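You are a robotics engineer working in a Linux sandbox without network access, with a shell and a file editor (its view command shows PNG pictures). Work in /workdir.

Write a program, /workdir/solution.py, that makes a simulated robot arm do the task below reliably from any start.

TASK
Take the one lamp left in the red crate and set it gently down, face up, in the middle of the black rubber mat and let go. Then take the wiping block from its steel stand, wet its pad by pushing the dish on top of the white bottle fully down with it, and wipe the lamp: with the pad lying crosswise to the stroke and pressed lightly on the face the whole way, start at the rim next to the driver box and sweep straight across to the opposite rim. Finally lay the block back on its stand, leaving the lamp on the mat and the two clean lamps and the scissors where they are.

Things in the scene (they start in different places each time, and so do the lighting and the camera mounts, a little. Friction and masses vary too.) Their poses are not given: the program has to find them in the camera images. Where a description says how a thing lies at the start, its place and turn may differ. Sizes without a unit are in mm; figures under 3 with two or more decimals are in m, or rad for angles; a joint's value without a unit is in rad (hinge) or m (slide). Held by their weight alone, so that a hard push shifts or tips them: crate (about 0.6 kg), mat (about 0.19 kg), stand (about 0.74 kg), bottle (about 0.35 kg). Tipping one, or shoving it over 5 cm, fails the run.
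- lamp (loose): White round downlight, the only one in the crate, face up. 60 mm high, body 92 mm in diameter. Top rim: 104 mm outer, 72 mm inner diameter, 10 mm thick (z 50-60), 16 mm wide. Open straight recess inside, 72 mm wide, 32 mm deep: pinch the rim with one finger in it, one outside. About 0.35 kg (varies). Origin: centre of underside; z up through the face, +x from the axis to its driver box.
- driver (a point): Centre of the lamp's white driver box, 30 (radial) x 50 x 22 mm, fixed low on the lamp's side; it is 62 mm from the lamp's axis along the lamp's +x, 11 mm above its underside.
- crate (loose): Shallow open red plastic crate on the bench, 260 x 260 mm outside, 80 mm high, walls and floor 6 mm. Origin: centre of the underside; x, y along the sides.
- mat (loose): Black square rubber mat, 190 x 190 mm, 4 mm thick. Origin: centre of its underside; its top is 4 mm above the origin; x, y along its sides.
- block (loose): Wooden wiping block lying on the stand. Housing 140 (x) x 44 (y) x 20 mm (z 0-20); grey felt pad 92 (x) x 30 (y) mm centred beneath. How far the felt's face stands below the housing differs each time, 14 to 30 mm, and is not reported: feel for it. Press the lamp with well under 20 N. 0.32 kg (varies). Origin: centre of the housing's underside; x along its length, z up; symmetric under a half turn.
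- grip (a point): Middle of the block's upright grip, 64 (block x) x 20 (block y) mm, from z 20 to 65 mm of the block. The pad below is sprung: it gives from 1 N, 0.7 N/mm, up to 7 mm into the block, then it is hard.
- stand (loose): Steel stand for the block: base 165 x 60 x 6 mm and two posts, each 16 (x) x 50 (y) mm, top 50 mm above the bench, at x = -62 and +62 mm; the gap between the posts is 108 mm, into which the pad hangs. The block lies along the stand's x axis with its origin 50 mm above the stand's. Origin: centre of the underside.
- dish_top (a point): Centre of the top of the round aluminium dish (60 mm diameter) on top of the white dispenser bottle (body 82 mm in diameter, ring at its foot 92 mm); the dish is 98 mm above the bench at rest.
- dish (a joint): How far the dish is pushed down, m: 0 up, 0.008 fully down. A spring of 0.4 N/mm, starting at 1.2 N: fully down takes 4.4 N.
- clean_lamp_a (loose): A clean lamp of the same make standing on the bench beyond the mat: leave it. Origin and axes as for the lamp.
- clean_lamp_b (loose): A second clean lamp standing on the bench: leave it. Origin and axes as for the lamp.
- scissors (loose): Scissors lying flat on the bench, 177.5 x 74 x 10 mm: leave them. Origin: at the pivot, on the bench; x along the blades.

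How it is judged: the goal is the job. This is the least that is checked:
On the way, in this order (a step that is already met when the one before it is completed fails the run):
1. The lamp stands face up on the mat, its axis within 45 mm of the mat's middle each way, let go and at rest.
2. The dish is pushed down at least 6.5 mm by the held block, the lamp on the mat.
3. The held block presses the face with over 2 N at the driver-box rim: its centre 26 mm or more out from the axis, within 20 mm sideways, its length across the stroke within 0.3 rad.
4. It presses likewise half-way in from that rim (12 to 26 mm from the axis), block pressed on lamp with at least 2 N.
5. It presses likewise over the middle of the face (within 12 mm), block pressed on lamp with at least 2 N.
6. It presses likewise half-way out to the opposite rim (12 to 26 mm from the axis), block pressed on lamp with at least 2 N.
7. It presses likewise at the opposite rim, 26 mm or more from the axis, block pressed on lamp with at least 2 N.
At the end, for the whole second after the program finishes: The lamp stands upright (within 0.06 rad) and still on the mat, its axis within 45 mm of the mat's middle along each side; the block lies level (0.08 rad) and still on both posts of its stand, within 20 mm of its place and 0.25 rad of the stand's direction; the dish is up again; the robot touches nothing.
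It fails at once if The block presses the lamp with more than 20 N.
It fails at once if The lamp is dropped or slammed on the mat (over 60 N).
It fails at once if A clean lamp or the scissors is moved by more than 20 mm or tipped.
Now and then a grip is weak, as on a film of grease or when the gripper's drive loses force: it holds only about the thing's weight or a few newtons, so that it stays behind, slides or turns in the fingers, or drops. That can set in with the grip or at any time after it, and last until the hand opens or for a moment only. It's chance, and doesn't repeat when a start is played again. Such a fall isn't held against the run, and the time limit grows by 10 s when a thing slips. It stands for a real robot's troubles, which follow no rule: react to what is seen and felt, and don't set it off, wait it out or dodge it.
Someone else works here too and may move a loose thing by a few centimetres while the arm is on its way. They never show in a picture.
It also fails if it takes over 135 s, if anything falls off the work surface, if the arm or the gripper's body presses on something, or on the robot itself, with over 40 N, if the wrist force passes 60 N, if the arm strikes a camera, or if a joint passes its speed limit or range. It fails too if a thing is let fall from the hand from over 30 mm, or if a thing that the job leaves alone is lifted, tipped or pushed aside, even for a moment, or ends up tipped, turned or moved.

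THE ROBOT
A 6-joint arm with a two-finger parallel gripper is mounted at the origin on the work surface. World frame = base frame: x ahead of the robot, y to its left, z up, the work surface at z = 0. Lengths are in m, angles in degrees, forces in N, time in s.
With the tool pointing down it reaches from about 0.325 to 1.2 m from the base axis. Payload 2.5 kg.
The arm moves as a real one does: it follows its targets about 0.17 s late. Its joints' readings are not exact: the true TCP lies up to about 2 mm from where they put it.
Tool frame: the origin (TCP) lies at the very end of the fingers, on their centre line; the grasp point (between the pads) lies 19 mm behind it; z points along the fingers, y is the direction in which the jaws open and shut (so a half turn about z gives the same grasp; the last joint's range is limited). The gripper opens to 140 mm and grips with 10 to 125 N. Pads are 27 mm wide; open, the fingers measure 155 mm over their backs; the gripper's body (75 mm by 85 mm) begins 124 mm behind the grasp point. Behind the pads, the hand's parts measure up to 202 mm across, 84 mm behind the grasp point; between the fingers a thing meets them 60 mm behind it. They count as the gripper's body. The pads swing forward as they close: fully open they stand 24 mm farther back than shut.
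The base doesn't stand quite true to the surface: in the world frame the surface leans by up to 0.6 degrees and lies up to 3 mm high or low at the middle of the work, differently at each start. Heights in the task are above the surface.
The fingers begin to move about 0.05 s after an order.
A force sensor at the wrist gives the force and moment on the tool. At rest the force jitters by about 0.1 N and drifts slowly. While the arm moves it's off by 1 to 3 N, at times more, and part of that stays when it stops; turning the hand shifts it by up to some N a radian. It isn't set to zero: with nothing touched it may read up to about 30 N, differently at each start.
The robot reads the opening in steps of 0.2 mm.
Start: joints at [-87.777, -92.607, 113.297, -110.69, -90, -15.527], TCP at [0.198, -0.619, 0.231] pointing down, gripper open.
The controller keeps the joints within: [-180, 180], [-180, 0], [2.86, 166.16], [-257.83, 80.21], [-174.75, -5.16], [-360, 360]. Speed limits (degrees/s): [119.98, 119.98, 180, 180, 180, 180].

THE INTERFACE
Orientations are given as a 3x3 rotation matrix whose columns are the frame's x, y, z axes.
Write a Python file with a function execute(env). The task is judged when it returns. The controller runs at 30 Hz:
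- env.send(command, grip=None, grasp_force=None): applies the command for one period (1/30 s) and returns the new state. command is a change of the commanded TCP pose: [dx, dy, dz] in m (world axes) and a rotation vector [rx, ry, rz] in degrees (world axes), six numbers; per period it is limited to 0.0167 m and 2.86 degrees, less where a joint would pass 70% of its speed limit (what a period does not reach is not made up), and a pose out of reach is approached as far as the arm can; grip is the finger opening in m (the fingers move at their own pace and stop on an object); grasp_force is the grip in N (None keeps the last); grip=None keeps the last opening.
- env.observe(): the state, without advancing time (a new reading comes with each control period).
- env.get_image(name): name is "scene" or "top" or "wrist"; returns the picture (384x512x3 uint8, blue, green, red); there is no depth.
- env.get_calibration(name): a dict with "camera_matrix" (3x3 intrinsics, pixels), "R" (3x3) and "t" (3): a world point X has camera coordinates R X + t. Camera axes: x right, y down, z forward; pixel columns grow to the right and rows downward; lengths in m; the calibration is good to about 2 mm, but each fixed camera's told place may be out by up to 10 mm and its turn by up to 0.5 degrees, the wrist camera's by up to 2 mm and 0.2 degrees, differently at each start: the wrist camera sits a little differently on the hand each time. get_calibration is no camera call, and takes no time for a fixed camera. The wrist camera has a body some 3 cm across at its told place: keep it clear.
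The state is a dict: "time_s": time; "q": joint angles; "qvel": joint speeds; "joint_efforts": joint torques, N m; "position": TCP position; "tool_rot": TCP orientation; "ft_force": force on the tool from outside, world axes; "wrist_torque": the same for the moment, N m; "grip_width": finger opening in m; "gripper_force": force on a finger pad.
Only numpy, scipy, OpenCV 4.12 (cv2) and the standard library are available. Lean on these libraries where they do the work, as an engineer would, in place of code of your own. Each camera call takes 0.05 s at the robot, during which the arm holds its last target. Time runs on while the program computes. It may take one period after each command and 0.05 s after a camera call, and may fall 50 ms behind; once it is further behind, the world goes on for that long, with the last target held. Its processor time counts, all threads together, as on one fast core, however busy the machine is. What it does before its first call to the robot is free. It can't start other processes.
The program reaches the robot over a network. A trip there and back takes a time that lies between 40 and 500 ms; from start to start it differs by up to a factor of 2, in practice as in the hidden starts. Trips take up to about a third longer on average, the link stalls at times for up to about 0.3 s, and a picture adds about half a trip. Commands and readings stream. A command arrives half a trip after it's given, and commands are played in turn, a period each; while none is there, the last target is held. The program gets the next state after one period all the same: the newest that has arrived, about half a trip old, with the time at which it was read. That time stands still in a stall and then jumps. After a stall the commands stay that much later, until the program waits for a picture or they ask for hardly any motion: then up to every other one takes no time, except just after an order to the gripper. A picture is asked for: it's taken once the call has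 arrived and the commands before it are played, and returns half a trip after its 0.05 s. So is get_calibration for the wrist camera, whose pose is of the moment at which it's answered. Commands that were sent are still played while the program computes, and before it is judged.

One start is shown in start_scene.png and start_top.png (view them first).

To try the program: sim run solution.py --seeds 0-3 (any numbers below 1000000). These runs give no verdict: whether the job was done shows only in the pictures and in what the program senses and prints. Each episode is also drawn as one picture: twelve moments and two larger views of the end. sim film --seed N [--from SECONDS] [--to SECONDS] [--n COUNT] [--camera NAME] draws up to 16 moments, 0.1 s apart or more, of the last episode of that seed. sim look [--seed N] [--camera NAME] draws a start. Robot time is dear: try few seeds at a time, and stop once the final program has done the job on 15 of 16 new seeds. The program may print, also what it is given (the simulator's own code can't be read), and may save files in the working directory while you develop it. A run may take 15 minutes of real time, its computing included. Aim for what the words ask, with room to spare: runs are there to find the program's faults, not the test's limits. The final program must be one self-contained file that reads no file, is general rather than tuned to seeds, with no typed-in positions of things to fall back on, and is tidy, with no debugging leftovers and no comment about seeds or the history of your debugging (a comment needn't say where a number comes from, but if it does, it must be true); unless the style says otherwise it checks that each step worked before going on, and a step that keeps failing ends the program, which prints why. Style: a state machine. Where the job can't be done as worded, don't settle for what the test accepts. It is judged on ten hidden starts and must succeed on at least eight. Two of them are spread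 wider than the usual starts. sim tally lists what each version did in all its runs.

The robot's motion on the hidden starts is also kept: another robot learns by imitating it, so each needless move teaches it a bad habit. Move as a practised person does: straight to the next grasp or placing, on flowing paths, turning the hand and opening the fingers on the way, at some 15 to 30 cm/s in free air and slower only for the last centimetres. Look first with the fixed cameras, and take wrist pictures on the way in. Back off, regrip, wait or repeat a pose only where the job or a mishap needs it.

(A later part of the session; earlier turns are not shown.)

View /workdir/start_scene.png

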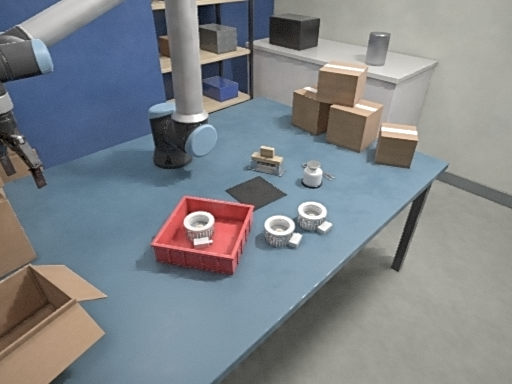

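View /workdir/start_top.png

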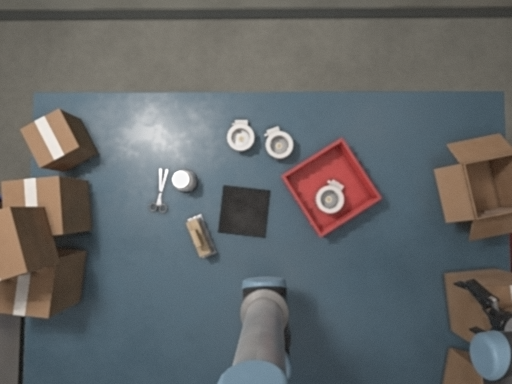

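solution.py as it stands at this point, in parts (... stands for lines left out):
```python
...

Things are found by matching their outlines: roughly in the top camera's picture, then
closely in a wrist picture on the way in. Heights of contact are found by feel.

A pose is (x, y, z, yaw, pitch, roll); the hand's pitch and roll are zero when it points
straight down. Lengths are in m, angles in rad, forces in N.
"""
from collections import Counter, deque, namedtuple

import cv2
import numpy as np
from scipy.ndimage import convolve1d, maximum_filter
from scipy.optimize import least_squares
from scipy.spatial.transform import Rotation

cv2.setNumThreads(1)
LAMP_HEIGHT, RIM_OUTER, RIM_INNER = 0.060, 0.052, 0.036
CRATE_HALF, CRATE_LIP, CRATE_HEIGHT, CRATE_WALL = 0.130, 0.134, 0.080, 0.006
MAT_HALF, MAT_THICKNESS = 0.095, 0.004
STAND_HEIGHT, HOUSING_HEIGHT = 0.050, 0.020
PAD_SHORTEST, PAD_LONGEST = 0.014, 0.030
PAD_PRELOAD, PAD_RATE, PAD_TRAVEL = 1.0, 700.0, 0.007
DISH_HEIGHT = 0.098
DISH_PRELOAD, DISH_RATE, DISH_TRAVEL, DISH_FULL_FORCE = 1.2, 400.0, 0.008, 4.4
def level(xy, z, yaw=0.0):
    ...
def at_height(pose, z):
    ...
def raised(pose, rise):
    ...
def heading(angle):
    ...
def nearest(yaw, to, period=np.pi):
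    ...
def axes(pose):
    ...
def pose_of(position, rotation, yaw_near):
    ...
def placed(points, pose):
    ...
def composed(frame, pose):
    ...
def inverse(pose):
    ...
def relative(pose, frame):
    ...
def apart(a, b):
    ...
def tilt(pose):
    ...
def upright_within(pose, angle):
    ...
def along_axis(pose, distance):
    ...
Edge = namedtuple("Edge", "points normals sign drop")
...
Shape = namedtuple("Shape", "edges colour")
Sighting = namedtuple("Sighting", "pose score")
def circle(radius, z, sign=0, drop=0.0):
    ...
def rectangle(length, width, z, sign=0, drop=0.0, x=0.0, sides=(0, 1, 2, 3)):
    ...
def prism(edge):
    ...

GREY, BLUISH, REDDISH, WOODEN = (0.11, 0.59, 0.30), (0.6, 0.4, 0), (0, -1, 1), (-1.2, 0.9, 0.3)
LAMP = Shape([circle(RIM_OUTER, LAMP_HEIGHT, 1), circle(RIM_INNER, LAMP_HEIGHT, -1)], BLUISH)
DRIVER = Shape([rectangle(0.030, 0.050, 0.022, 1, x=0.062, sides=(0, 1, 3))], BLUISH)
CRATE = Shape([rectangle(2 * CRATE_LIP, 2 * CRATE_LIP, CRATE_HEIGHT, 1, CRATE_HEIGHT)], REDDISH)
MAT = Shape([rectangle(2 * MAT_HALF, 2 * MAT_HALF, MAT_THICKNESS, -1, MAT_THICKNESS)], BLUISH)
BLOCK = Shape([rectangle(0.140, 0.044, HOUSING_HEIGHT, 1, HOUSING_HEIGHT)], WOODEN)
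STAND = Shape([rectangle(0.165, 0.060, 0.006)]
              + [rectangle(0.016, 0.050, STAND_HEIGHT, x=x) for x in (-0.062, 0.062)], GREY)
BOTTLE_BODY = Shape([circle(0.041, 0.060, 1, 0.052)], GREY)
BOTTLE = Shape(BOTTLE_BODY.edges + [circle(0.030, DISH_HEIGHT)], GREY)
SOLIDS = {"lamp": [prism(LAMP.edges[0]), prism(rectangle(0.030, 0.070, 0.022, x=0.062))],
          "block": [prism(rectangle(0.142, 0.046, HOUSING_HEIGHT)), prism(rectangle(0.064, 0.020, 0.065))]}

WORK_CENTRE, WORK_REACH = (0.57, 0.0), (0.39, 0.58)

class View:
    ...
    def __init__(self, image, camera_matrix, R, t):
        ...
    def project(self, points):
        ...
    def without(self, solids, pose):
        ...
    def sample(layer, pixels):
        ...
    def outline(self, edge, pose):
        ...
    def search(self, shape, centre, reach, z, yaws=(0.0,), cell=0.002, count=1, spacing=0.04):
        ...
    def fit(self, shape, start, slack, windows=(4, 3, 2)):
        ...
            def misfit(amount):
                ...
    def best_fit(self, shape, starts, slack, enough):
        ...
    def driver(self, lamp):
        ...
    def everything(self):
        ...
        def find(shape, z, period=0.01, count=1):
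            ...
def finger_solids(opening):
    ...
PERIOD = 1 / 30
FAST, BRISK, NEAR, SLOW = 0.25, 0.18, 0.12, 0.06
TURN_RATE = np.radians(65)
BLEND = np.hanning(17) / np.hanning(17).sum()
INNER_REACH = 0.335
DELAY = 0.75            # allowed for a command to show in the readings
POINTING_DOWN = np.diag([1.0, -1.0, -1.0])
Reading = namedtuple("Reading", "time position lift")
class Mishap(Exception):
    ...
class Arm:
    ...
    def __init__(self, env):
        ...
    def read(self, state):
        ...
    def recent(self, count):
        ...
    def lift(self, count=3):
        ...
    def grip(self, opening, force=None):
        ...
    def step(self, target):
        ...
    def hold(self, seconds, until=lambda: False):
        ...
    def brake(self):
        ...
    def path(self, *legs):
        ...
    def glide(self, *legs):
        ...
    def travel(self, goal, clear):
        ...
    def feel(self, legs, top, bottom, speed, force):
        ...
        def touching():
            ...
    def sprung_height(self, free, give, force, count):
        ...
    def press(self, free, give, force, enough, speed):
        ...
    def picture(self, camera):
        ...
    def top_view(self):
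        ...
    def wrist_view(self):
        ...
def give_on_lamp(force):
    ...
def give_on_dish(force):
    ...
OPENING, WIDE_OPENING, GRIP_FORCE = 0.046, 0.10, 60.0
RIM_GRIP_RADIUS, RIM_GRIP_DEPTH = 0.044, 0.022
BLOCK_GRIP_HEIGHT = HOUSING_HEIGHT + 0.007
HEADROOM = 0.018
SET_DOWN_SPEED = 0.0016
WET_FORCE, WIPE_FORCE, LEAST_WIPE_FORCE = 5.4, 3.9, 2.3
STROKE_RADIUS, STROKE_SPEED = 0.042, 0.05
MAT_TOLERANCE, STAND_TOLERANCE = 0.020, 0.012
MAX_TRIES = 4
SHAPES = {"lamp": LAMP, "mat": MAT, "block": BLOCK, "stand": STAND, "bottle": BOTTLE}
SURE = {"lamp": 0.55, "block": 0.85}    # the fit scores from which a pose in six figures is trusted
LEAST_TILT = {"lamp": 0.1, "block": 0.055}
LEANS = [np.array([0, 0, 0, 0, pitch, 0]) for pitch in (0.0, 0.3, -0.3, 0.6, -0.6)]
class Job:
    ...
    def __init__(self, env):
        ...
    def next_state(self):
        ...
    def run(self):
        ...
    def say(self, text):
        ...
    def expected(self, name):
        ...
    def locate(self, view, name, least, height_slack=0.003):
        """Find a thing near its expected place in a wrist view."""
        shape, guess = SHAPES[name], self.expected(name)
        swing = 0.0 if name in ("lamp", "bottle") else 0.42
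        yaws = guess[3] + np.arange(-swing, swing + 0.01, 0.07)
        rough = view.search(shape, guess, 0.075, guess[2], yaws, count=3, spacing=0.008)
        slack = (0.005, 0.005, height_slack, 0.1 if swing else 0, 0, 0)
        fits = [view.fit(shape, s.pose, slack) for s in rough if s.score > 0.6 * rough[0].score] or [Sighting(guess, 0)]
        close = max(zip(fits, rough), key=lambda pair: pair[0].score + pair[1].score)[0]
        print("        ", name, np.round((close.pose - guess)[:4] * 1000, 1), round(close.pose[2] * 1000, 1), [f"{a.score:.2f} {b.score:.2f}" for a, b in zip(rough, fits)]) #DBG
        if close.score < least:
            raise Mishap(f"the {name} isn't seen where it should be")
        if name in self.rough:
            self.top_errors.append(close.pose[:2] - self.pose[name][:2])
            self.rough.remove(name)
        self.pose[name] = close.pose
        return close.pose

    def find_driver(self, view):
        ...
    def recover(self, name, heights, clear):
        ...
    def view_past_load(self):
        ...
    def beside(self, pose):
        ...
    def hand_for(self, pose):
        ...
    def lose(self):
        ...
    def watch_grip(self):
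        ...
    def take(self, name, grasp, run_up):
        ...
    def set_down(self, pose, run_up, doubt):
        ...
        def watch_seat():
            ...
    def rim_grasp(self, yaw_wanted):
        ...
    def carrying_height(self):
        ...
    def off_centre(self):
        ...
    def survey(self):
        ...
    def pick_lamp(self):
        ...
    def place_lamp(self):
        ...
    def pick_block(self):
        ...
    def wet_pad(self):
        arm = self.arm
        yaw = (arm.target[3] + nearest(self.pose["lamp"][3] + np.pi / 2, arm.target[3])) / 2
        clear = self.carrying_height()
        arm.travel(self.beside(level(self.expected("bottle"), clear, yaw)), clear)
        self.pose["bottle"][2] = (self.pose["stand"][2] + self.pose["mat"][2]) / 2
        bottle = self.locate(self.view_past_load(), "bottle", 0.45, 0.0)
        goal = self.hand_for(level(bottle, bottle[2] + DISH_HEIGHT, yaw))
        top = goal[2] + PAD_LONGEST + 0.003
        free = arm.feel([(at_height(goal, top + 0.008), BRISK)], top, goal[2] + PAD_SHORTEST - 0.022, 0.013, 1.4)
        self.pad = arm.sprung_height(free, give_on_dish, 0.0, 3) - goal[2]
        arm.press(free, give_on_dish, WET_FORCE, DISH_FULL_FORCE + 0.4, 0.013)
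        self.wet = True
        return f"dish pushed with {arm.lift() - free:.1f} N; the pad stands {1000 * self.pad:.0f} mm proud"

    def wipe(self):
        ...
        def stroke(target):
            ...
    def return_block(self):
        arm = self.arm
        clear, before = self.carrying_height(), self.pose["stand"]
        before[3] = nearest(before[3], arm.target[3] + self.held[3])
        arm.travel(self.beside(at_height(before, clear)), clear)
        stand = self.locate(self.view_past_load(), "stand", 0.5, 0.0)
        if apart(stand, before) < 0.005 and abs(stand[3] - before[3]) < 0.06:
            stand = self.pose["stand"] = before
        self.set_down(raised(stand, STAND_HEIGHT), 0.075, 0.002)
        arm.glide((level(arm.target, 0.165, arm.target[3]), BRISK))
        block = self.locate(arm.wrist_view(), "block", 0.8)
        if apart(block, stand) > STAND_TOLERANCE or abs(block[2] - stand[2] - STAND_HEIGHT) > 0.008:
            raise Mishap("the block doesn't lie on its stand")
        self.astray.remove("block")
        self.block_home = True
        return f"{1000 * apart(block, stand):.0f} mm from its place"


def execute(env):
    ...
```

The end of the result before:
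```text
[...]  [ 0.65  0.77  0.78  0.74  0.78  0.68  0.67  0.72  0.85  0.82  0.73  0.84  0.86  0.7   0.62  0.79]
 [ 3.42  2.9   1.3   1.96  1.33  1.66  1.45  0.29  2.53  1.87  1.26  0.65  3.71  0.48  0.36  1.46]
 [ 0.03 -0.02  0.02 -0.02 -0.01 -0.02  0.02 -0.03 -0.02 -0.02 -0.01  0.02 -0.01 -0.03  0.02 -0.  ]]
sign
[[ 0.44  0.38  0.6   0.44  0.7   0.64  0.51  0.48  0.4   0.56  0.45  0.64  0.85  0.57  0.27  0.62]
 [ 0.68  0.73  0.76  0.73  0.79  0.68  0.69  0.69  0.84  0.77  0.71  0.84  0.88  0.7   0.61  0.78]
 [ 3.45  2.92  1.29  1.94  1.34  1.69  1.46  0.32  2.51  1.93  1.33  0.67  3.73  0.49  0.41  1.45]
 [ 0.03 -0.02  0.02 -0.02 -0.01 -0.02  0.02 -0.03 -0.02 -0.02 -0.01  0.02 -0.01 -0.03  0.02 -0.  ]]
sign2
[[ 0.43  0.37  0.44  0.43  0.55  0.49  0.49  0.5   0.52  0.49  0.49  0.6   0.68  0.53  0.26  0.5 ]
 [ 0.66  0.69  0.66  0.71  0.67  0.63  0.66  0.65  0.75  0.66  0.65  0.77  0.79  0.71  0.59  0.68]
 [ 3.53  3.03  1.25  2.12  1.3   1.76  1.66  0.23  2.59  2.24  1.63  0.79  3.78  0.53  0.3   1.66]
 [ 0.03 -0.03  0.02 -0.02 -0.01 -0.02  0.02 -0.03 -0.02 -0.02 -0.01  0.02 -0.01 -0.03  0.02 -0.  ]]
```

```bash
cd /workdir; python3 - <<'E'
s=open('/workdir/solution.py').read()
def rep(a,b):
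    global s
    assert s.count(a)==1,(s.count(a),a); s=s.replace(a,b)
rep('''STAND = Shape([rectangle(0.165, 0.060, 0.006)]
              + [rectangle(0.016, 0.050, STAND_HEIGHT, x=x) for x in (-0.062, 0.062)], GREY)
''','''# The posts count twice, as they alone fix the stand along its length.
STAND = Shape([rectangle(0.090, 0.060, 0.006, sides=(1, 3)), rectangle(0.165, 0.060, 0.006, sides=(0, 2))]
              + 2 * [rectangle(0.016, 0.050, STAND_HEIGHT, x=x) for x in (-0.062, 0.062)], GREY)
''')
rep('''        rough = view.search(shape, guess, 0.075, guess[2], yaws, count=3, spacing=0.008)
        slack = (0.005, 0.005, height_slack, 0.1 if swing else 0, 0, 0)
        fits = [view.fit(shape, s.pose, slack) for s in rough if s.score > 0.6 * rough[0].score] or [Sighting(guess, 0)]
        close = max(zip(fits, rough), key=lambda pair: pair[0].score + pair[1].score)[0]
''','''        rough = view.search(shape, guess, 0.075, guess[2], yaws, count=4, spacing=0.008)
        slack = (0.005, 0.005, height_slack, 0.1 if swing else 0, 0, 0)
        fits = [(view.fit(shape, s.pose, slack), s.score) for s in rough if s.score >= min(0.6 * rough[0].score, rough[0].score)]
        close = max(fits, key=lambda pair: pair[0].score + pair[1])[0]
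''')
rep("if s.score >= min(0.6 * rough[0].score, rough[0].score)]","if s.score >= rough[0].score - 0.25]")
rep("apart(stand, before) < 0.005","apart(stand, before) < 0.006")
rep('"bottle", 0.45, 0.0)','"bottle", 0.4, 0.0)')
s=''.join(l for l in s.splitlines(True) if '#DBG' not in l)
open('/workdir/solution.py','w').write(s)
E
sed -n '255,900p' solution.py; awk 'length>120{print FILENAME": "FNR}' solution.py
```

```text
        best = Sighting(None, -1.0)
        for start in starts:
            best = max(best, self.fit(shape, start, slack, (12, 6, 3, 2)), key=lambda s: s.score)
            if best.score >= enough:
                break
        return best

    def driver(self, lamp):
        """A lamp's pose with its yaw turned to the driver box, and how clearly the box is seen."""
        view = self.without([circle(RIM_OUTER - 0.002, LAMP_HEIGHT).points], lamp)
        channel = self.image @ np.float32(DRIVER.colour)
        edge = DRIVER.edges[0]
        poses = [composed(lamp, level((0, 0), 0, yaw)) for yaw in np.radians(np.arange(-180, 180, 3))]
        step = max(0.002, 1.3 * np.linalg.norm(self.eye - lamp[:3]) / self.K[0, 0])
        inside, outside = (self.project(np.array([placed(edge.points + k * edge.normals, pose) for pose in poses]))
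                           for k in (-step, step))
        seen = self.sample(view.clear, inside) * self.sample(self.clear, outside)
        contrast = self.sample(channel, inside) - self.sample(channel, outside)
        scores = np.sum(seen * contrast / (np.abs(contrast) + 20), 1) / np.maximum(seen.sum(1), len(edge.points) / 2)
        return Sighting(view.fit(DRIVER, poses[scores.argmax()], (0, 0, 0, 0.05, 0, 0), (3, 2)).pose, scores.max())

    def everything(self):
        """Rough sightings of the things by name, and the clean lamps' poses, from the top camera."""
        def find(shape, z, period=0.01, count=1):
            found = self.search(shape, WORK_CENTRE, WORK_REACH, z, np.arange(0, period, 0.105), 0.004, count)
            return [Sighting(self.fit(shape, s.pose, (0.005, 0.005, 0, 0.1, 0, 0), (2, 2)).pose, s.score)
                    for s in found]

        seen = {"crate": find(CRATE, 0.0, np.pi / 2)[0], "mat": find(MAT, 0.0, np.pi / 2)[0],
                "block": find(BLOCK, STAND_HEIGHT, np.pi)[0]}
        lamps = sorted(find(LAMP, CRATE_WALL, count=3), key=lambda s: apart(s.pose, seen["crate"].pose))
        seen["lamp"] = Sighting(self.driver(lamps[0].pose).pose, lamps[0].score)
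        seen["bottle"] = max(find(BOTTLE_BODY, 0.0, count=8), key=lambda s: s.score * all(
            apart(s.pose, other.pose) > 0.06 for other in [*lamps, seen["block"]]))
        return seen, [s.pose for s in lamps[1:]]


def finger_solids(opening):
    """The two fingers with their linkages, as convex solids in the hand's frame."""
    w = opening / 2
    pad = [(w, 0.0), (w + 0.009, 0.0), (w, 0.06), (w + 0.012, 0.06)]
    link = [(w, 0.058), (w + 0.018, 0.058), (w + 0.030, 0.085), (0.060, 0.14), (0.004, 0.14)]
    return [np.array([[x, side * y, z] for y, z in part for x in (-0.013, 0.013)])
            for part in (pad, link) for side in (-1, 1)]


# ---------------------------------------------------------------- moving and feeling

PERIOD = 1 / 30
FAST, BRISK, NEAR, SLOW = 0.25, 0.18, 0.12, 0.06
TURN_RATE = np.radians(65)
BLEND = np.hanning(17) / np.hanning(17).sum()
INNER_REACH = 0.335
DELAY = 0.75            # allowed for a command to show in the readings
POINTING_DOWN = np.diag([1.0, -1.0, -1.0])

Reading = namedtuple("Reading", "time position lift")


class Mishap(Exception):
    """A step didn't work and should be tried again."""


class Arm:
    """Smooth moves, moves that end on contact, and the cameras."""

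    def __init__(self, env):
        self.env = env
        self.readings = deque(maxlen=300)
        self.target, self.stride = np.zeros(6), np.zeros(6)
        self.read(env.observe())
        self.target = level(self.pose, self.pose[2], self.pose[3])
        self.orders = {}
        self.watch = None
        self.unloaded = self.lift()
        # Asking for the wrist camera's pose costs a network trip: ask once and carry it with the hand.
        told = env.get_calibration("wrist")
        self.mount = told["camera_matrix"], told["R"] @ axes(self.pose), told["R"] @ self.pose[:3] + told["t"]

    def read(self, state):
        self.state = state
        self.pose = pose_of(state["position"], state["tool_rot"] @ POINTING_DOWN, self.target[3])
        if not self.readings or state["time_s"] > self.readings[-1].time:
            self.readings.append(Reading(state["time_s"], self.pose[:3], state["ft_force"][2]))

    def recent(self, count):
        return list(self.readings)[-count:]

    def lift(self, count=3):
        """The upward force on the tool, with the sensor's bias, over the last few readings."""
        return np.median([r.lift for r in self.recent(count)])

    def grip(self, opening, force=None):
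        """Order the fingers along with the next command."""
        self.orders = {"grip": opening, "grasp_force": force}

    def step(self, target):
        turn = Rotation.from_matrix(axes(target) @ axes(self.target).T).as_rotvec(degrees=True)
        state = self.env.send(np.r_[target[:3] - self.target[:3], turn], **self.orders)
        self.target, self.stride, self.orders = target, target - self.target, {}
        self.read(state)
        if self.watch:
            self.watch()

    def hold(self, seconds, until=lambda: False):
        for _ in range(round(seconds / PERIOD)):
            if until():
                break
            self.step(self.target)
        return until()

    def brake(self):
        while np.abs(self.stride).max() > 0.0005:
            self.step(self.target + 0.7 * self.stride)

    def path(self, *legs):
        """Targets, one a period, along legs of (pose, speed), with corners and ends rounded off."""
        poses, times = [self.target], [0.0]
        for pose, speed in legs:
            change = pose - poses[-1]
            times.append(times[-1] + max(np.linalg.norm(change[:3]) / speed,
                                         np.linalg.norm(change[3:]) / TURN_RATE, 1e-6))
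            poses.append(pose)
        margin = (len(BLEND) // 2 - 1) * PERIOD
        clock = np.arange(PERIOD - margin, times[-1] + margin + PERIOD, PERIOD)
        straight = np.column_stack([np.interp(clock, times, column) for column in np.transpose(poses)])
        least = min(INNER_REACH, np.hypot(*poses[0][:2]), np.hypot(*poses[-1][:2]))
        straight[:, :2] *= np.maximum(1, least / np.hypot(*straight[:, :2].T))[:, None]
        return convolve1d(straight, BLEND, axis=0, mode="nearest")

    def glide(self, *legs):
        for target in self.path(*legs):
            self.step(target)

    def travel(self, goal, clear):
        """Rise to the height `clear` if below it, and go on to the goal in the same sweep."""
        rise = [(at_height(self.target, clear), BRISK)] if self.target[2] < clear - 0.005 else []
        self.glide(*rise, (goal, FAST))

    def feel(self, legs, top, bottom, speed, force):
        """Follow `legs`, go down to the height `top`, then creep on until `force` is met.

        Readings come late, so below `top` the target never runs far ahead of them.
        Returns the force reading in free air; it is a Mishap to reach `bottom` untouched.
        """
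        start, free = self.pose[:3], [self.lift(1)]

        def touching():
            if len(free) < 12 and np.linalg.norm(self.pose[:3] - start) < 0.001:
                free.append(self.lift(1))
            creeping = self.pose[2] < top + 0.002
            return self.lift() - np.median(free) > (force if creeping else force + 4.0)

        end = legs[-1][0]
        for target in self.path(*legs, (at_height(end, top), SLOW), (at_height(end, bottom), speed)):
            self.hold(2.0, lambda: touching() or target[2] > min(self.pose[2], top) - speed * DELAY)
            if touching():
                break
            self.step(target)
        if not self.hold(1.0, touching):
            raise Mishap("nothing was felt where it should be")
        return np.median(free)

    def sprung_height(self, free, give, force, count):
        """The height at which a spring, whose `give` under a force is known, would push back with `force`."""
        return np.median([r.position[2] + give(r.lift - free) for r in self.recent(count)]) - give(force)

    def press(self, free, give, force, enough, speed):
        """Go on into a spring, aiming at `force`, until `enough` is felt."""
        for _ in range(round(5.0 / PERIOD)):
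            if self.lift(4) - free > enough:
                return
            wanted = self.sprung_height(free, give, force, 4) - self.target[2]
            self.step(raised(self.target, np.clip(0.3 * wanted, -speed * PERIOD, speed * PERIOD)))
        raise Mishap(f"pressing reached only {self.lift(4) - free:.1f} N")

    def picture(self, camera):
        image = self.env.get_image(camera)
        self.read(self.env.observe())
        if self.watch:
            self.watch()
        return image

    def top_view(self):
        return View(self.picture("top"), **self.env.get_calibration("top"))

    def wrist_view(self):
        """The wrist camera's view, once the arm has caught up with its target, with the fingers masked out."""
        self.hold(0.27)
        image = self.picture("wrist")
        camera_matrix, R, t = self.mount
        R = R @ axes(self.pose).T
        view = View(image, camera_matrix, R, t - R @ self.pose[:3])
        return view.without(finger_solids(self.state["grip_width"]), self.pose)


def give_on_lamp(force):
    """How far the pad gives under a force."""
    return np.clip((force - PAD_PRELOAD) / PAD_RATE, 0.0, PAD_TRAVEL)


def give_on_dish(force):
    """How far the pad and the dish give together."""
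    return give_on_lamp(force) + np.clip((force - DISH_PRELOAD) / DISH_RATE, 0.0, DISH_TRAVEL)


# ---------------------------------------------------------------- the job

OPENING, WIDE_OPENING, GRIP_FORCE = 0.046, 0.10, 60.0
RIM_GRIP_RADIUS, RIM_GRIP_DEPTH = 0.044, 0.022
BLOCK_GRIP_HEIGHT = HOUSING_HEIGHT + 0.007
HEADROOM = 0.018
SET_DOWN_SPEED = 0.0016
WET_FORCE, WIPE_FORCE, LEAST_WIPE_FORCE = 5.4, 3.9, 2.3
STROKE_RADIUS, STROKE_SPEED = 0.042, 0.05
MAT_TOLERANCE, STAND_TOLERANCE = 0.020, 0.012
MAX_TRIES = 4

SHAPES = {"lamp": LAMP, "mat": MAT, "block": BLOCK, "stand": STAND, "bottle": BOTTLE}
SURE = {"lamp": 0.55, "block": 0.85}    # the fit scores from which a pose in six figures is trusted
LEAST_TILT = {"lamp": 0.1, "block": 0.055}
LEANS = [np.array([0, 0, 0, 0, pitch, 0]) for pitch in (0.0, 0.3, -0.3, 0.6, -0.6)]


class Job:
    """The state machine. Each state is a method that checks its own work and raises a Mishap
    if it went wrong; `next_state` chooses from what is in the hand and what has been done."""

    def __init__(self, env):
        self.arm = Arm(env)
        self.pose, self.clean_lamps = {}, []
        self.top_errors, self.rough = [np.zeros(2)], set()
        self.astray = set()
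        self.holding, self.held, self.held_unsure = None, None, False
        self.pad = None
        self.lamp_placed = self.wet = self.wiped = False
        self.block_home = True
        self.failures, self.tries = Counter(), 0

    def next_state(self):
        if not self.pose:
            return self.survey
        if self.holding == "lamp":
            return self.place_lamp
        if self.holding == "block":
            if self.wiped or not self.lamp_placed:
                return self.return_block
            return self.wipe if self.wet else self.wet_pad
        if not self.block_home:
            return self.pick_block
        if not self.lamp_placed:
            return self.pick_lamp
        return None if self.wiped else self.pick_block

    def run(self):
        while state := self.next_state():
            name = state.__name__
            self.tries = self.failures[name]
            try:
                self.say(f"{name}: {state()}")
            except Mishap as mishap:
                self.say(f"{name} failed: {mishap}")
                self.failures[name] += 1
                if self.failures[name] == MAX_TRIES:
                    return self.say(f"stopped: {name} failed {MAX_TRIES} times")
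                self.arm.watch = None
                self.arm.brake()
                self.arm.watch = self.watch_grip if self.holding else None
        self.say("done")

    def say(self, text):
        print(f"{self.arm.state['time_s']:5.1f} s  {text}")

    # ---- looking

    def expected(self, name):
        """Where a thing should be, allowing for the top camera's error as far as it has shown."""
        pose = self.pose[name].copy()
        if name in self.rough and len(self.top_errors) > 2:
            pose[:2] += np.median(self.top_errors, 0)
        return pose

    def locate(self, view, name, least, height_slack=0.003):
        """Find a thing near its expected place in a wrist view."""
        shape, guess = SHAPES[name], self.expected(name)
        swing = 0.0 if name in ("lamp", "bottle") else 0.42
        yaws = guess[3] + np.arange(-swing, swing + 0.01, 0.07)
        rough = view.search(shape, guess, 0.075, guess[2], yaws, count=4, spacing=0.008)
        slack = (0.005, 0.005, height_slack, 0.1 if swing else 0, 0, 0)
        fits = [(view.fit(shape, s.pose, slack), s.score) for s in rough if s.score >= rough[0].score - 0.25]
        close = max(fits, key=lambda pair: pair[0].score + pair[1])[0]
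        if close.score < least:
            raise Mishap(f"the {name} isn't seen where it should be")
        if name in self.rough:
            self.top_errors.append(close.pose[:2] - self.pose[name][:2])
            self.rough.remove(name)
        self.pose[name] = close.pose
        return close.pose

    def find_driver(self, view):
        """Turn the lamp's pose to its driver box, if that is seen clearly."""
        lamp = self.pose["lamp"]
        with_driver, clarity = view.driver(lamp)
        if clarity > 0.5:
            self.pose["lamp"] = with_driver
        return self.pose["lamp"]

    def recover(self, name, heights, clear):
        """Look for a thing that has gone astray: at any turn, on any support, perhaps leaning.

        Its pose is trusted only from a view in which it lies in the open, ahead of the spread fingers.
        """
        arm, shape = self.arm, SHAPES[name]
        slack = (0.005, 0.005, 0.02, 0 if name == "lamp" else 0.1, 0.1, 0.03)
        for _ in range(3):
            guess = self.pose[name]
            yaw = arm.target[3] if name == "lamp" else nearest(guess[3], arm.target[3])
            arm.travel(level(guess[:2] - 0.04 * heading(yaw), 0.20 + 0.05 * self.tries, yaw), clear)
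            arm.grip(WIDE_OPENING)
            view = arm.wrist_view()
            yaws = (guess[3],) if name == "lamp" else yaw + np.arange(-np.pi / 2, np.pi / 2, 0.105)
            rough = [s for z in heights for s in view.search(shape, guess, 0.15 + 0.05 * self.tries, z, yaws, 0.003, 3)
                     if name != "lamp" or all(apart(s.pose, other) > 0.06 for other in self.clean_lamps)]
            starts = [composed(s.pose, lean) for s in sorted(rough, key=lambda s: -s.score)[:2] for lean in LEANS]
            seen = view.best_fit(shape, starts, slack, 0.98)
            if seen.score < 0.4:
                break
            self.pose[name] = upright_within(seen.pose, LEAST_TILT[name])
            if apart(seen.pose, guess) < 0.025:
                if seen.score < SURE[name] + 0.05:
                    break
                return view
        raise Mishap(f"the {name} isn't seen lying face up")

    def view_past_load(self):
        """A wrist view without the held thing, after checking how that sits in the fingers."""
        arm, name = self.arm, self.holding
        view = arm.wrist_view()
        starts = [composed(arm.pose, composed(raised(lean, -slide), self.held)) for slide in (0, 0.015) for lean in LEANS]
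        slack = (0.005, 0.005, 0.005, 0 if name == "lamp" else 0.02, 0.05, 0.05)
        seen = view.best_fit(SHAPES[name], starts, slack, SURE[name] + 0.1)
        held = relative(seen.pose, arm.pose)
        self.held_unsure = seen.score < SURE[name]
        if not self.held_unsure:
            self.held = upright_within(held, LEAST_TILT[name])
        elif arm.unloaded - arm.lift(1) < 1.0:
            self.lose()
        return view.without(SOLIDS[name], seen.pose)

    def beside(self, pose):
        """A pose short of `pose`, to the side from which the hand comes, where the block doesn't hide it."""
        across = heading(pose[3] + np.pi / 2)
        distance = np.copysign(0.075 + 0.03 * self.tries, across @ (self.arm.target - pose)[:2])
        return level(pose[:2] + distance * across, pose[2], pose[3])

    # ---- holding

    def hand_for(self, pose):
        """The hand's pose that brings the held thing to `pose`."""
        return composed(pose, inverse(self.held))

    def lose(self):
        name = self.holding
        self.pose[name] = composed(self.arm.pose, self.held)
        self.astray.add(name)
        self.holding = self.arm.watch = None
        raise Mishap(f"the {name} slipped out of the fingers")

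    def watch_grip(self):
        if self.arm.state["grip_width"] < 0.008:
            self.lose()

    def take(self, name, grasp, run_up):
        """Go straight in over the last `run_up`, the fingers on either side of the grasp, and close them."""
        arm = self.arm
        arm.grip(OPENING)
        arm.glide((along_axis(grasp, run_up), BRISK), (along_axis(grasp, 0.015), NEAR), (grasp, SLOW))
        arm.hold(0.1)
        for opening in np.linspace(OPENING, 0.012, 9)[1:]:
            arm.grip(opening, GRIP_FORCE)
            arm.step(arm.target)
        arm.grip(0.0)
        arm.hold(2.0, lambda: arm.state["gripper_force"] > 0.5 or arm.state["grip_width"] < 0.008)
        arm.hold(0.1)
        width = arm.state["grip_width"]
        if not 0.011 < width < 0.026:
            self.astray.add(name)
            raise Mishap(f"the fingers closed to {1000 * width:.0f} mm")
        self.astray.discard(name)
        self.holding, self.held = name, relative(self.pose[name], grasp)
        arm.watch = self.watch_grip
        return f"gripped at {1000 * width:.1f} mm"

    def set_down(self, pose, run_up, doubt):
        """Lower the held thing on to its support, whose height is known within `doubt`, and let go."""
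        arm = self.arm
        goal, pinch = self.hand_for(pose), arm.state["gripper_force"]
        doubt += 0.025 if self.held_unsure else 0.02 * tilt(self.held)

        def watch_seat():
            self.watch_grip()
            if abs(arm.state["gripper_force"] - pinch) > 4.0 and arm.pose[2] > goal[2] + doubt:
                raise Mishap(f"the {self.holding} moved in the fingers on the way down")

        arm.watch = watch_seat
        legs = [(raised(goal, run_up), BRISK), (raised(goal, doubt + 0.007), NEAR), (raised(goal, doubt), 0.014)]
        arm.feel(legs, goal[2] + doubt, goal[2] - doubt - 0.01, SET_DOWN_SPEED, 0.9)
        self.pose[self.holding] = at_height(pose, pose[2] + arm.pose[2] - goal[2])
        self.astray.add(self.holding)   # until it is seen lying as it should
        self.holding = arm.watch = None
        arm.grip(OPENING)
        arm.step(at_height(arm.target, arm.pose[2]))
        arm.hold(0.1)

    def rim_grasp(self, yaw_wanted):
        """The hand's pose on the rim: in line with the driver box, where the surroundings leave room."""
        lamp, crate = self.pose["lamp"], self.pose["crate"]
        outer_finger = np.array([[RIM_GRIP_RADIUS + OPENING / 2 + 0.010, y, 0] for y in (-0.014, 0.014)])
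        options = []
        for side in np.radians(np.arange(-180, 180, 15)):
            outward = lamp[3] + side
            finger = placed(outer_finger, level(lamp, 0, outward))
            out = np.abs(placed(finger, inverse(crate)))[:, :2].max(1)
            inside = np.abs(relative(lamp, crate)[:2]).max() < CRATE_HALF
            room = min(CRATE_HALF - CRATE_WALL - out.max() if inside else out.min() - CRATE_LIP,
                       *(apart(corner, other) - RIM_OUTER for corner in finger for other in self.clean_lamps))
            yaw = nearest(outward + np.pi / 2, yaw_wanted)
            cost = abs(np.sin(side)) + 0.05 * abs(side) + 0.3 * abs(yaw - yaw_wanted) + 200 * max(0.012 - room, 0)
            on_rim = level(RIM_GRIP_RADIUS * heading(side), LAMP_HEIGHT - RIM_GRIP_DEPTH, yaw - lamp[3])
            options.append((cost, composed(lamp, on_rim)))
        return min(options, key=lambda option: option[0])[1]

    def carrying_height(self):
        """The hand's height at which the pad passes over the dish, the tallest thing around."""
        return DISH_HEIGHT + HEADROOM + (self.pad or PAD_LONGEST) - self.held[2] + 0.07 * tilt(self.held)

    def off_centre(self):
        return np.abs(relative(self.pose["lamp"], self.pose["mat"])[:2]).max()

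    # ---- states

    def survey(self):
        seen, self.clean_lamps = self.arm.top_view().everything()
        missing = [name for name, sighting in seen.items() if sighting.score < 0.4]
        if missing:
            raise Mishap(f"the top camera doesn't show the {', '.join(missing)}")
        self.pose = {name: sighting.pose for name, sighting in seen.items()}
        self.rough = set(self.pose)
        return "found " + ", ".join(self.pose)

    def pick_lamp(self):
        arm = self.arm
        hover = CRATE_HEIGHT + 0.04
        arm.grip(OPENING)
        if "lamp" in self.astray:
            self.find_driver(self.recover("lamp", [MAT_THICKNESS], hover))
        else:
            halfway = (arm.target[3] + nearest(self.pose["block"][3], 0.0)) / 2
            arm.travel(at_height(self.rim_grasp(halfway), hover + 0.04 * self.tries), hover)
            view, before, in_crate = arm.wrist_view(), self.pose["lamp"], "lamp" in self.rough
            shift = self.locate(view, "lamp", 0.6) - before
            if in_crate:
                self.pose["crate"][:2] += shift[:2]     # the crate is too big for this view; it goes with its lamp
            self.find_driver(view)
        return self.take("lamp", self.rim_grasp(arm.target[3]), 0.055)

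    def place_lamp(self):
        arm = self.arm
        yaw = nearest(self.pose["block"][3], arm.target[3]) + self.held[3]
        clear = CRATE_HEIGHT + HEADROOM - self.held[2]
        above = self.hand_for(level(self.expected("mat"), CRATE_HEIGHT + 0.01, yaw))
        arm.travel(raised(above, 0.04 * self.tries), clear + 0.005)
        mat = self.locate(self.view_past_load(), "mat", 0.6)
        self.set_down(level(mat, mat[2] + MAT_THICKNESS, yaw), 0.065, 0.0032)
        view = arm.wrist_view()
        lamp = self.locate(view, "lamp", 0.45)
        self.locate(view.without(SOLIDS["lamp"], lamp), "mat", 0.0, 0.0)
        if self.off_centre() > MAT_TOLERANCE:
            raise Mishap("the lamp isn't in the middle of the mat")
        self.astray.remove("lamp")
        self.lamp_placed = True
        return f"{1000 * self.off_centre():.0f} mm from the mat's middle"

    def pick_block(self):
        arm = self.arm
        clear = STAND_HEIGHT + 0.075
        arm.grip(OPENING)
        if "block" in self.astray:
            self.recover("block", [0.02, STAND_HEIGHT, 0.08, 0.11], clear + 0.06)
            block = self.pose["block"]
        else:
            self.pose["block"][3] = nearest(self.pose["block"][3], arm.target[3])
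            arm.travel(at_height(self.expected("block"), 0.165 + 0.04 * self.tries), clear)
            block = self.locate(arm.wrist_view(), "block", 0.75)
            if self.block_home:
                self.pose["stand"] = raised(block, -STAND_HEIGHT)
        self.block_home = False
        return self.take("block", along_axis(block, BLOCK_GRIP_HEIGHT + 0.012 * tilt(block)), 0.058)

    def wet_pad(self):
        arm = self.arm
        yaw = (arm.target[3] + nearest(self.pose["lamp"][3] + np.pi / 2, arm.target[3])) / 2
        clear = self.carrying_height()
        arm.travel(self.beside(level(self.expected("bottle"), clear, yaw)), clear)
        self.pose["bottle"][2] = (self.pose["stand"][2] + self.pose["mat"][2]) / 2
        bottle = self.locate(self.view_past_load(), "bottle", 0.4, 0.0)
        goal = self.hand_for(level(bottle, bottle[2] + DISH_HEIGHT, yaw))
        top = goal[2] + PAD_LONGEST + 0.003
        free = arm.feel([(at_height(goal, top + 0.008), BRISK)], top, goal[2] + PAD_SHORTEST - 0.022, 0.013, 1.4)
        self.pad = arm.sprung_height(free, give_on_dish, 0.0, 3) - goal[2]
        arm.press(free, give_on_dish, WET_FORCE, DISH_FULL_FORCE + 0.4, 0.013)
        self.wet = True
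        return f"dish pushed with {arm.lift() - free:.1f} N; the pad stands {1000 * self.pad:.0f} mm proud"

    def wipe(self):
        arm = self.arm
        clear, lamp = self.carrying_height(), self.pose["lamp"]
        aside = 0.06 if self.tries else 0.0     # after a failure, look from where more of the lamp shows
        arm.travel(level(lamp[:2] - aside * heading(lamp[3]), clear, nearest(lamp[3] + np.pi / 2, arm.target[3])), clear)
        view = self.view_past_load()
        self.locate(view, "lamp", 0.4, 0.0)
        lamp = self.find_driver(view)
        self.locate(view.without(SOLIDS["lamp"], lamp), "mat", 0.0, 0.0)
        if self.off_centre() > MAT_TOLERANCE + 0.015:
            self.lamp_placed = self.wet = False
            raise Mishap("the lamp has left the middle of the mat")
        yaw = nearest(lamp[3] + np.pi / 2, arm.target[3])
        start, end = (self.hand_for(level(lamp[:2] + k * heading(lamp[3]), lamp[2] + LAMP_HEIGHT + self.pad, yaw))
                      for k in (STROKE_RADIUS, -STROKE_RADIUS))
        free = arm.feel([(raised(start, 0.018), NEAR)], start[2] + 0.0045, start[2] - 0.02, 0.007, 1.1)
        arm.press(free, give_on_lamp, WIPE_FORCE, WIPE_FORCE - 1.0, 0.007)
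        forces = []

        def stroke(target):
            wanted = arm.sprung_height(free, give_on_lamp, WIPE_FORCE, 9) - arm.target[2]
            arm.step(at_height(target, arm.target[2] + np.clip(0.1 * wanted, -0.0002, 0.0002)))
            forces.append(arm.lift(5) - free)

        for target in arm.path((at_height(end, arm.target[2]), STROKE_SPEED)):
            stroke(target)
        for _ in range(round(1.0 / PERIOD)):
            if apart(arm.pose, end) < 0.005:
                break
            stroke(end)
        if min(forces) < LEAST_WIPE_FORCE:
            raise Mishap(f"the pad pressed with only {min(forces):.1f} N")
        self.wiped = True
        return f"swept with {min(forces):.1f} to {max(forces):.1f} N"

    def return_block(self):
        arm = self.arm
        clear, before = self.carrying_height(), self.pose["stand"]
        before[3] = nearest(before[3], arm.target[3] + self.held[3])
        arm.travel(self.beside(at_height(before, clear)), clear)
        stand = self.locate(self.view_past_load(), "stand", 0.5, 0.0)
        if apart(stand, before) < 0.006 and abs(stand[3] - before[3]) < 0.06:
            stand = self.pose["stand"] = before
        self.set_down(raised(stand, STAND_HEIGHT), 0.075, 0.002)
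        arm.glide((level(arm.target, 0.165, arm.target[3]), BRISK))
        block = self.locate(arm.wrist_view(), "block", 0.8)
        if apart(block, stand) > STAND_TOLERANCE or abs(block[2] - stand[2] - STAND_HEIGHT) > 0.008:
            raise Mishap("the block doesn't lie on its stand")
        self.astray.remove("block")
        self.block_home = True
        return f"{1000 * apart(block, stand):.0f} mm from its place"


def execute(env):
    Job(env).run()
solution.py: 593
solution.py: 773
```

```bash
cd /workdir; python3 - <<'E'
s=open('/workdir/solution.py').read()
def rep(a,b):
    global s
    assert s.count(a)==1,(s.count(a),a); s=s.replace(a,b)
rep("from collections import Counter, deque, namedtuple\n","from collections import Counter, deque, namedtuple\nfrom contextlib import suppress\n")
rep('''            creeping = self.pose[2] < top + 0.002
            return self.lift() - np.median(free) > (force if creeping else force + 4.0)
''','''            felt, above = self.lift() - np.median(free), self.pose[2] - top
            if above > 0.010 and felt > BUMP_FORCE:
                raise Mishap("something is in the way")
            return above <= 0.010 and felt > (force if above < 0.002 else force + MOTION_NOISE)
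''')
rep('''POINTING_DOWN =''','''MOTION_NOISE, BUMP_FORCE = 4.0, 12.0
POINTING_DOWN =''')
rep('''FAST, BRISK, NEAR, SLOW = 0.25, 0.18, 0.12, 0.06
''','''FAST, BRISK, NEAR, SLOW = 0.25, 0.18, 0.12, 0.06        # m/s
''')
rep("DELAY = 0.75            # allowed for","DELAY = 0.75                                            # s allowed for")
rep('''        image = self.picture("wrist")
''','''        image = self.picture("wrist")
        if np.linalg.norm(self.pose[:3] - self.target[:3]) > 0.005:     # the target was out of reach
            self.target = self.pose
''')
rep("self.readings = deque(maxlen=300)","self.readings = deque(maxlen=30)")
rep('''        self.orders = {}
        self.watch = None
''','''        self.orders = {}
        self.watch = None               # called on each new reading; may raise a Mishap
''')
a=s.index("        self.pose, self.clean_lamps = {}, []");b=s.index("    def next_state")
s=s[:a]+'''        self.pose, self.clean_lamps = {}, []
        self.rough = set()              # things seen only by the top camera so far
        self.top_errors = [np.zeros(2)]
        self.astray = set()             # things that may lie anyhow near their last known place
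        self.holding = None
        self.held = None                # the held thing's pose in the hand's frame
        self.held_unsure = False
        self.pad = None                 # how far the felt stands below the housing, once felt
        self.lamp_placed = self.wet = self.wiped = False
        self.block_home = True
        self.tries = 0                  # failures in a row of the present state

'''+s[b:]
a=s.index("    def run(self)");b=s.index("                self.arm.watch = None\n                self.arm.brake")
s=s[:a]+'''    def run(self):
        failures, failed = Counter(), None
        while state := self.next_state():
            name = state.__name__
            self.tries = self.tries + 1 if name == failed else 0
            try:
                outcome = state()
                self.say(f"{name}: {outcome}")
                failed = None
            except Mishap as mishap:
                self.say(f"{name} failed: {mishap}")
                failed = name
                failures[name] += 1
                if failures[name] == MAX_TRIES:
                    self.say(f"stopped: {name} failed {MAX_TRIES} times")
                    return
'''+s[b:]
rep('''        starts = [composed(arm.pose, composed(raised(lean, -slide), self.held)) for slide in (0, 0.015) for lean in LEANS]
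''','''        starts = [composed(arm.pose, composed(raised(lean, -slide), self.held))
                  for slide in (0.0, 0.015) for lean in LEANS]
''')
rep('''        distance = np.copysign(0.075 + 0.03 * self.tries, across @ (self.arm.target - pose)[:2])
        return level(pose[:2] + distance * across, pose[2], pose[3])
''','''        places = [pose[:2] + side * (0.075 + 0.03 * self.tries) * across for side in (-1, 1)]
        place = min(places, key=lambda p: (np.hypot(*p) < INNER_REACH, apart(p, self.arm.target)))
        return level(place, pose[2], pose[3])
''')
rep('''        arm.hold(2.0, lambda: arm.state["gripper_force"] > 0.5 or arm.state["grip_width"] < 0.008)
''','''        arm.hold(1.5, lambda: arm.state["grip_width"] < (0.021 if arm.state["gripper_force"] > 0.5 else EMPTY_WIDTH))
''')
rep('''["grip_width"] < 0.008:''','''["grip_width"] < EMPTY_WIDTH:''')
rep("OPENING, WIDE_OPENING, GRIP_FORCE = 0.046, 0.10, 60.0","OPENING, WIDE_OPENING, EMPTY_WIDTH, GRIP_FORCE = 0.046, 0.10, 0.008, 60.0")
rep('''    def off_centre(self):
        return''','''    def off_centre(self, view):
        """How far the lamp stands from the middle of the mat, which is found anew if enough of it shows."""
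        with suppress(Mishap):
            self.locate(view.without(SOLIDS["lamp"], self.pose["lamp"]), "mat", 0.7, 0.0)
        return''')
rep('''        lamp = self.locate(view, "lamp", 0.45)
        self.locate(view.without(SOLIDS["lamp"], lamp), "mat", 0.0, 0.0)
        if self.off_centre() > MAT_TOLERANCE:''','''        self.locate(view, "lamp", 0.45)
        offset = self.off_centre(view)
        if offset > MAT_TOLERANCE:''')
rep("{1000 * self.off_centre():.0f}","{1000 * offset:.0f}")
rep('''        self.locate(view.without(SOLIDS["lamp"], lamp), "mat", 0.0, 0.0)
        if self.off_centre() > MAT''','''        if self.off_centre(view) > MAT''')
rep('''        arm.travel(level(lamp[:2] - aside * heading(lamp[3]), clear, nearest(lamp[3] + np.pi / 2, arm.target[3])), clear)
''','''        arm.travel(level(lamp[:2] - aside * heading(lamp[3]), clear, self.crosswise()), clear)
''')
rep('''        yaw = nearest(lamp[3] + np.pi / 2, arm.target[3])
        start, end = (self.hand_for(level(lamp[:2] + k * heading(lamp[3]), lamp[2] + LAMP_HEIGHT + self.pad, yaw))
''','''        touch = lamp[2] + LAMP_HEIGHT + self.pad
        start, end = (self.hand_for(level(lamp[:2] + k * heading(lamp[3]), touch, self.crosswise()))
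''')
rep('''(arm.target[3] + nearest(self.pose["lamp"][3] + np.pi / 2, arm.target[3])) / 2''','''(arm.target[3] + self.crosswise()) / 2''')
rep('''    def off_centre(''','''    def crosswise(self):
        """The nearest yaw at which the block lies across the stroke."""
        return nearest(self.pose["lamp"][3] + np.pi / 2, self.arm.target[3])

    def off_centre(''')
rep('''        """Find a thing near its expected place in a wrist view."""''','''        """Find a thing near its expected place in a wrist view; `least` is the fit score it must reach."""''')
rep('''            stand = self.pose["stand"] = before
''','''            stand = self.pose["stand"] = before     # it hasn't moved, and the block on it was seen more exactly
''')
rep('''        self.pose["bottle"][2] = (self.pose["stand"][2] + self.pose["mat"][2]) / 2
''','''        self.pose["bottle"][2] = (self.pose["stand"][2] + self.pose["mat"][2]) / 2      # the bench's height nearby
''')
open('/workdir/solution.py','w').write(s)
E
awk 'length>120{print FILENAME": "FNR}' solution.py; grep -n -i -E 'seed|dbg|open\(' solution.py; cp solution.py v_final1.py; sim run solution.py --seeds 100-107 | grep -v -e printed: -e survey:
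```

```text
seed 100: ran (40.28 s, 0.79 s of it while the program computed)
  peaks (forces smoothed over 0.04 s; joint_speed as a share of its limit): {'wrist_N': 5.54, 'joint_speed': 0.47}
      6.3 s  pick_lamp: gripped at 15.3 mm
     14.0 s  place_lamp: 2 mm from the mat's middle
     19.1 s  pick_block: gripped at 18.5 mm
     24.6 s  wet_pad: dish pushed with 5.2 N; the pad stands 26 mm proud
     31.7 s  wipe: swept with 3.2 to 4.2 N
     38.9 s  return_block: 0 mm from its place
     38.9 s  done
seed 101: ran (46.71 s, 0.68 s of it while the program computed)
  peaks (forces smoothed over 0.04 s; joint_speed as a share of its limit): {'wrist_N': 7.14, 'joint_speed': 0.23}
      5.4 s  pick_lamp: gripped at 14.7 mm
     13.2 s  place_lamp: 2 mm from the mat's middle
     18.8 s  pick_block: gripped at 18.5 mm
     19.7 s  wet_pad failed: the block slipped out of the fingers
     24.0 s  pick_block: gripped at 18.3 mm
     29.6 s  wet_pad: dish pushed with 4.9 N; the pad stands 28 mm proud
     37.0 s  wipe: swept with 3.1 to 4.2 N
     45.3 s  return_block: 1 mm from its place
     45.3 s  done
seed 102: ran (40.0 s, 0.66 s of it while the program computed)
  peaks (forces smoothed over 0.04 s; joint_speed as a share of its limit): {'wrist_N': 9.81, 'joint_speed': 0.26}; upsets: ['mat was moved 26 mm at 8.0 s']
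      6.0 s  pick_lamp: gripped at 14.2 mm
     13.4 s  place_lamp: 3 mm from the mat's middle
     17.9 s  pick_block: gripped at 18.5 mm
     23.3 s  wet_pad: dish pushed with 5.0 N; the pad stands 24 mm proud
     30.8 s  wipe: swept with 3.1 to 4.0 N
     38.6 s  return_block: 1 mm from its place
     38.6 s  done
seed 103: ran (56.78 s, 0.78 s of it while the program computed)
  peaks (forces smoothed over 0.04 s; joint_speed as a share of its limit): {'wrist_N': 6.58, 'joint_speed': 0.33}; upsets: ['mat was moved 18 mm at 14.5 s']
      6.3 s  pick_lamp: gripped at 14.4 mm
      7.3 s  place_lamp failed: the lamp slipped out of the fingers
     12.2 s  pick_lamp: gripped at 14.4 mm
     24.3 s  place_lamp: 4 mm from the mat's middle
     29.4 s  pick_block: gripped at 18.5 mm
     30.4 s  wet_pad failed: the block slipped out of the fingers
     34.4 s  pick_block: gripped at 18.3 mm
     40.6 s  wet_pad: dish pushed with 5.0 N; the pad stands 20 mm proud
     48.0 s  wipe: swept with 3.2 to 4.3 N
     55.3 s  return_block: 0 mm from its place
     55.3 s  done
seed 104: ran (43.08 s, 0.8 s of it while the program computed)
  peaks (forces smoothed over 0.04 s; joint_speed as a share of its limit): {'wrist_N': 6.02, 'joint_speed': 0.36}
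      6.5 s  pick_lamp: gripped at 14.7 mm
     14.4 s  place_lamp: 2 mm from the mat's middle
     19.6 s  pick_block: gripped at 18.5 mm
     25.6 s  wet_pad: dish pushed with 5.0 N; the pad stands 23 mm proud
     33.7 s  wipe: swept with 3.2 to 4.2 N
     41.6 s  return_block: 0 mm from its place
     41.6 s  done
seed 105: ran (41.2 s, 0.58 s of it while the program computed)
  peaks (forces smoothed over 0.04 s; joint_speed as a share of its limit): {'wrist_N': 6.24, 'joint_speed': 0.22}; upsets: ['mat was moved 29 mm at 7.6 s']
      5.6 s  pick_lamp: gripped at 14.2 mm
     13.2 s  place_lamp: 3 mm from the mat's middle
     18.4 s  pick_block: gripped at 18.3 mm
     24.4 s  wet_pad: dish pushed with 4.8 N; the pad stands 19 mm proud
     31.6 s  wipe: swept with 3.1 to 3.9 N
     39.8 s  return_block: 1 mm from its place
     39.8 s  done
seed 106: ran (40.65 s, 0.47 s of it while the program computed)
  peaks (forces smoothed over 0.04 s; joint_speed as a share of its limit): {'wrist_N': 9.57, 'joint_speed': 0.28}
      6.5 s  pick_lamp: gripped at 14.0 mm
     14.2 s  place_lamp: 1 mm from the mat's middle
     18.8 s  pick_block: gripped at 18.5 mm
     25.0 s  wet_pad: dish pushed with 5.0 N; the pad stands 14 mm proud
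     32.0 s  wipe: swept with 3.0 to 4.1 N
     39.2 s  return_block: 0 mm from its place
     39.2 s  done
seed 107: ran (47.84 s, 0.62 s of it while the program computed)
  peaks (forces smoothed over 0.04 s; joint_speed as a share of its limit): {'wrist_N': 9.34, 'joint_speed': 0.25}
      7.0 s  pick_lamp: gripped at 14.2 mm
     10.8 s  place_lamp failed: the lamp moved in the fingers on the way down
     19.9 s  place_lamp: 4 mm from the mat's middle
     25.0 s  pick_block: gripped at 18.5 mm
     30.9 s  wet_pad: dish pushed with 5.1 N; the pad stands 28 mm proud
     38.7 s  wipe: swept with 3.0 to 4.1 N
     46.4 s  return_block: 1 mm from its place
     46.4 s  done
seed 100 drawn, picture: /workdir/pics/film_69_100.png
seed 101 drawn, picture: /workdir/pics/film_69_101.png
seed 102 drawn, picture: /workdir/pics/film_69_102.png
seed 103 drawn, picture: /workdir/pics/film_69_103.png
seed 104 drawn, picture: /workdir/pics/film_69_104.png
seed 105 drawn, picture: /workdir/pics/film_69_105.png
seed 106 drawn, picture: /workdir/pics/film_69_106.png
seed 107 drawn, picture: /workdir/pics/film_69_107.png
8 run
```

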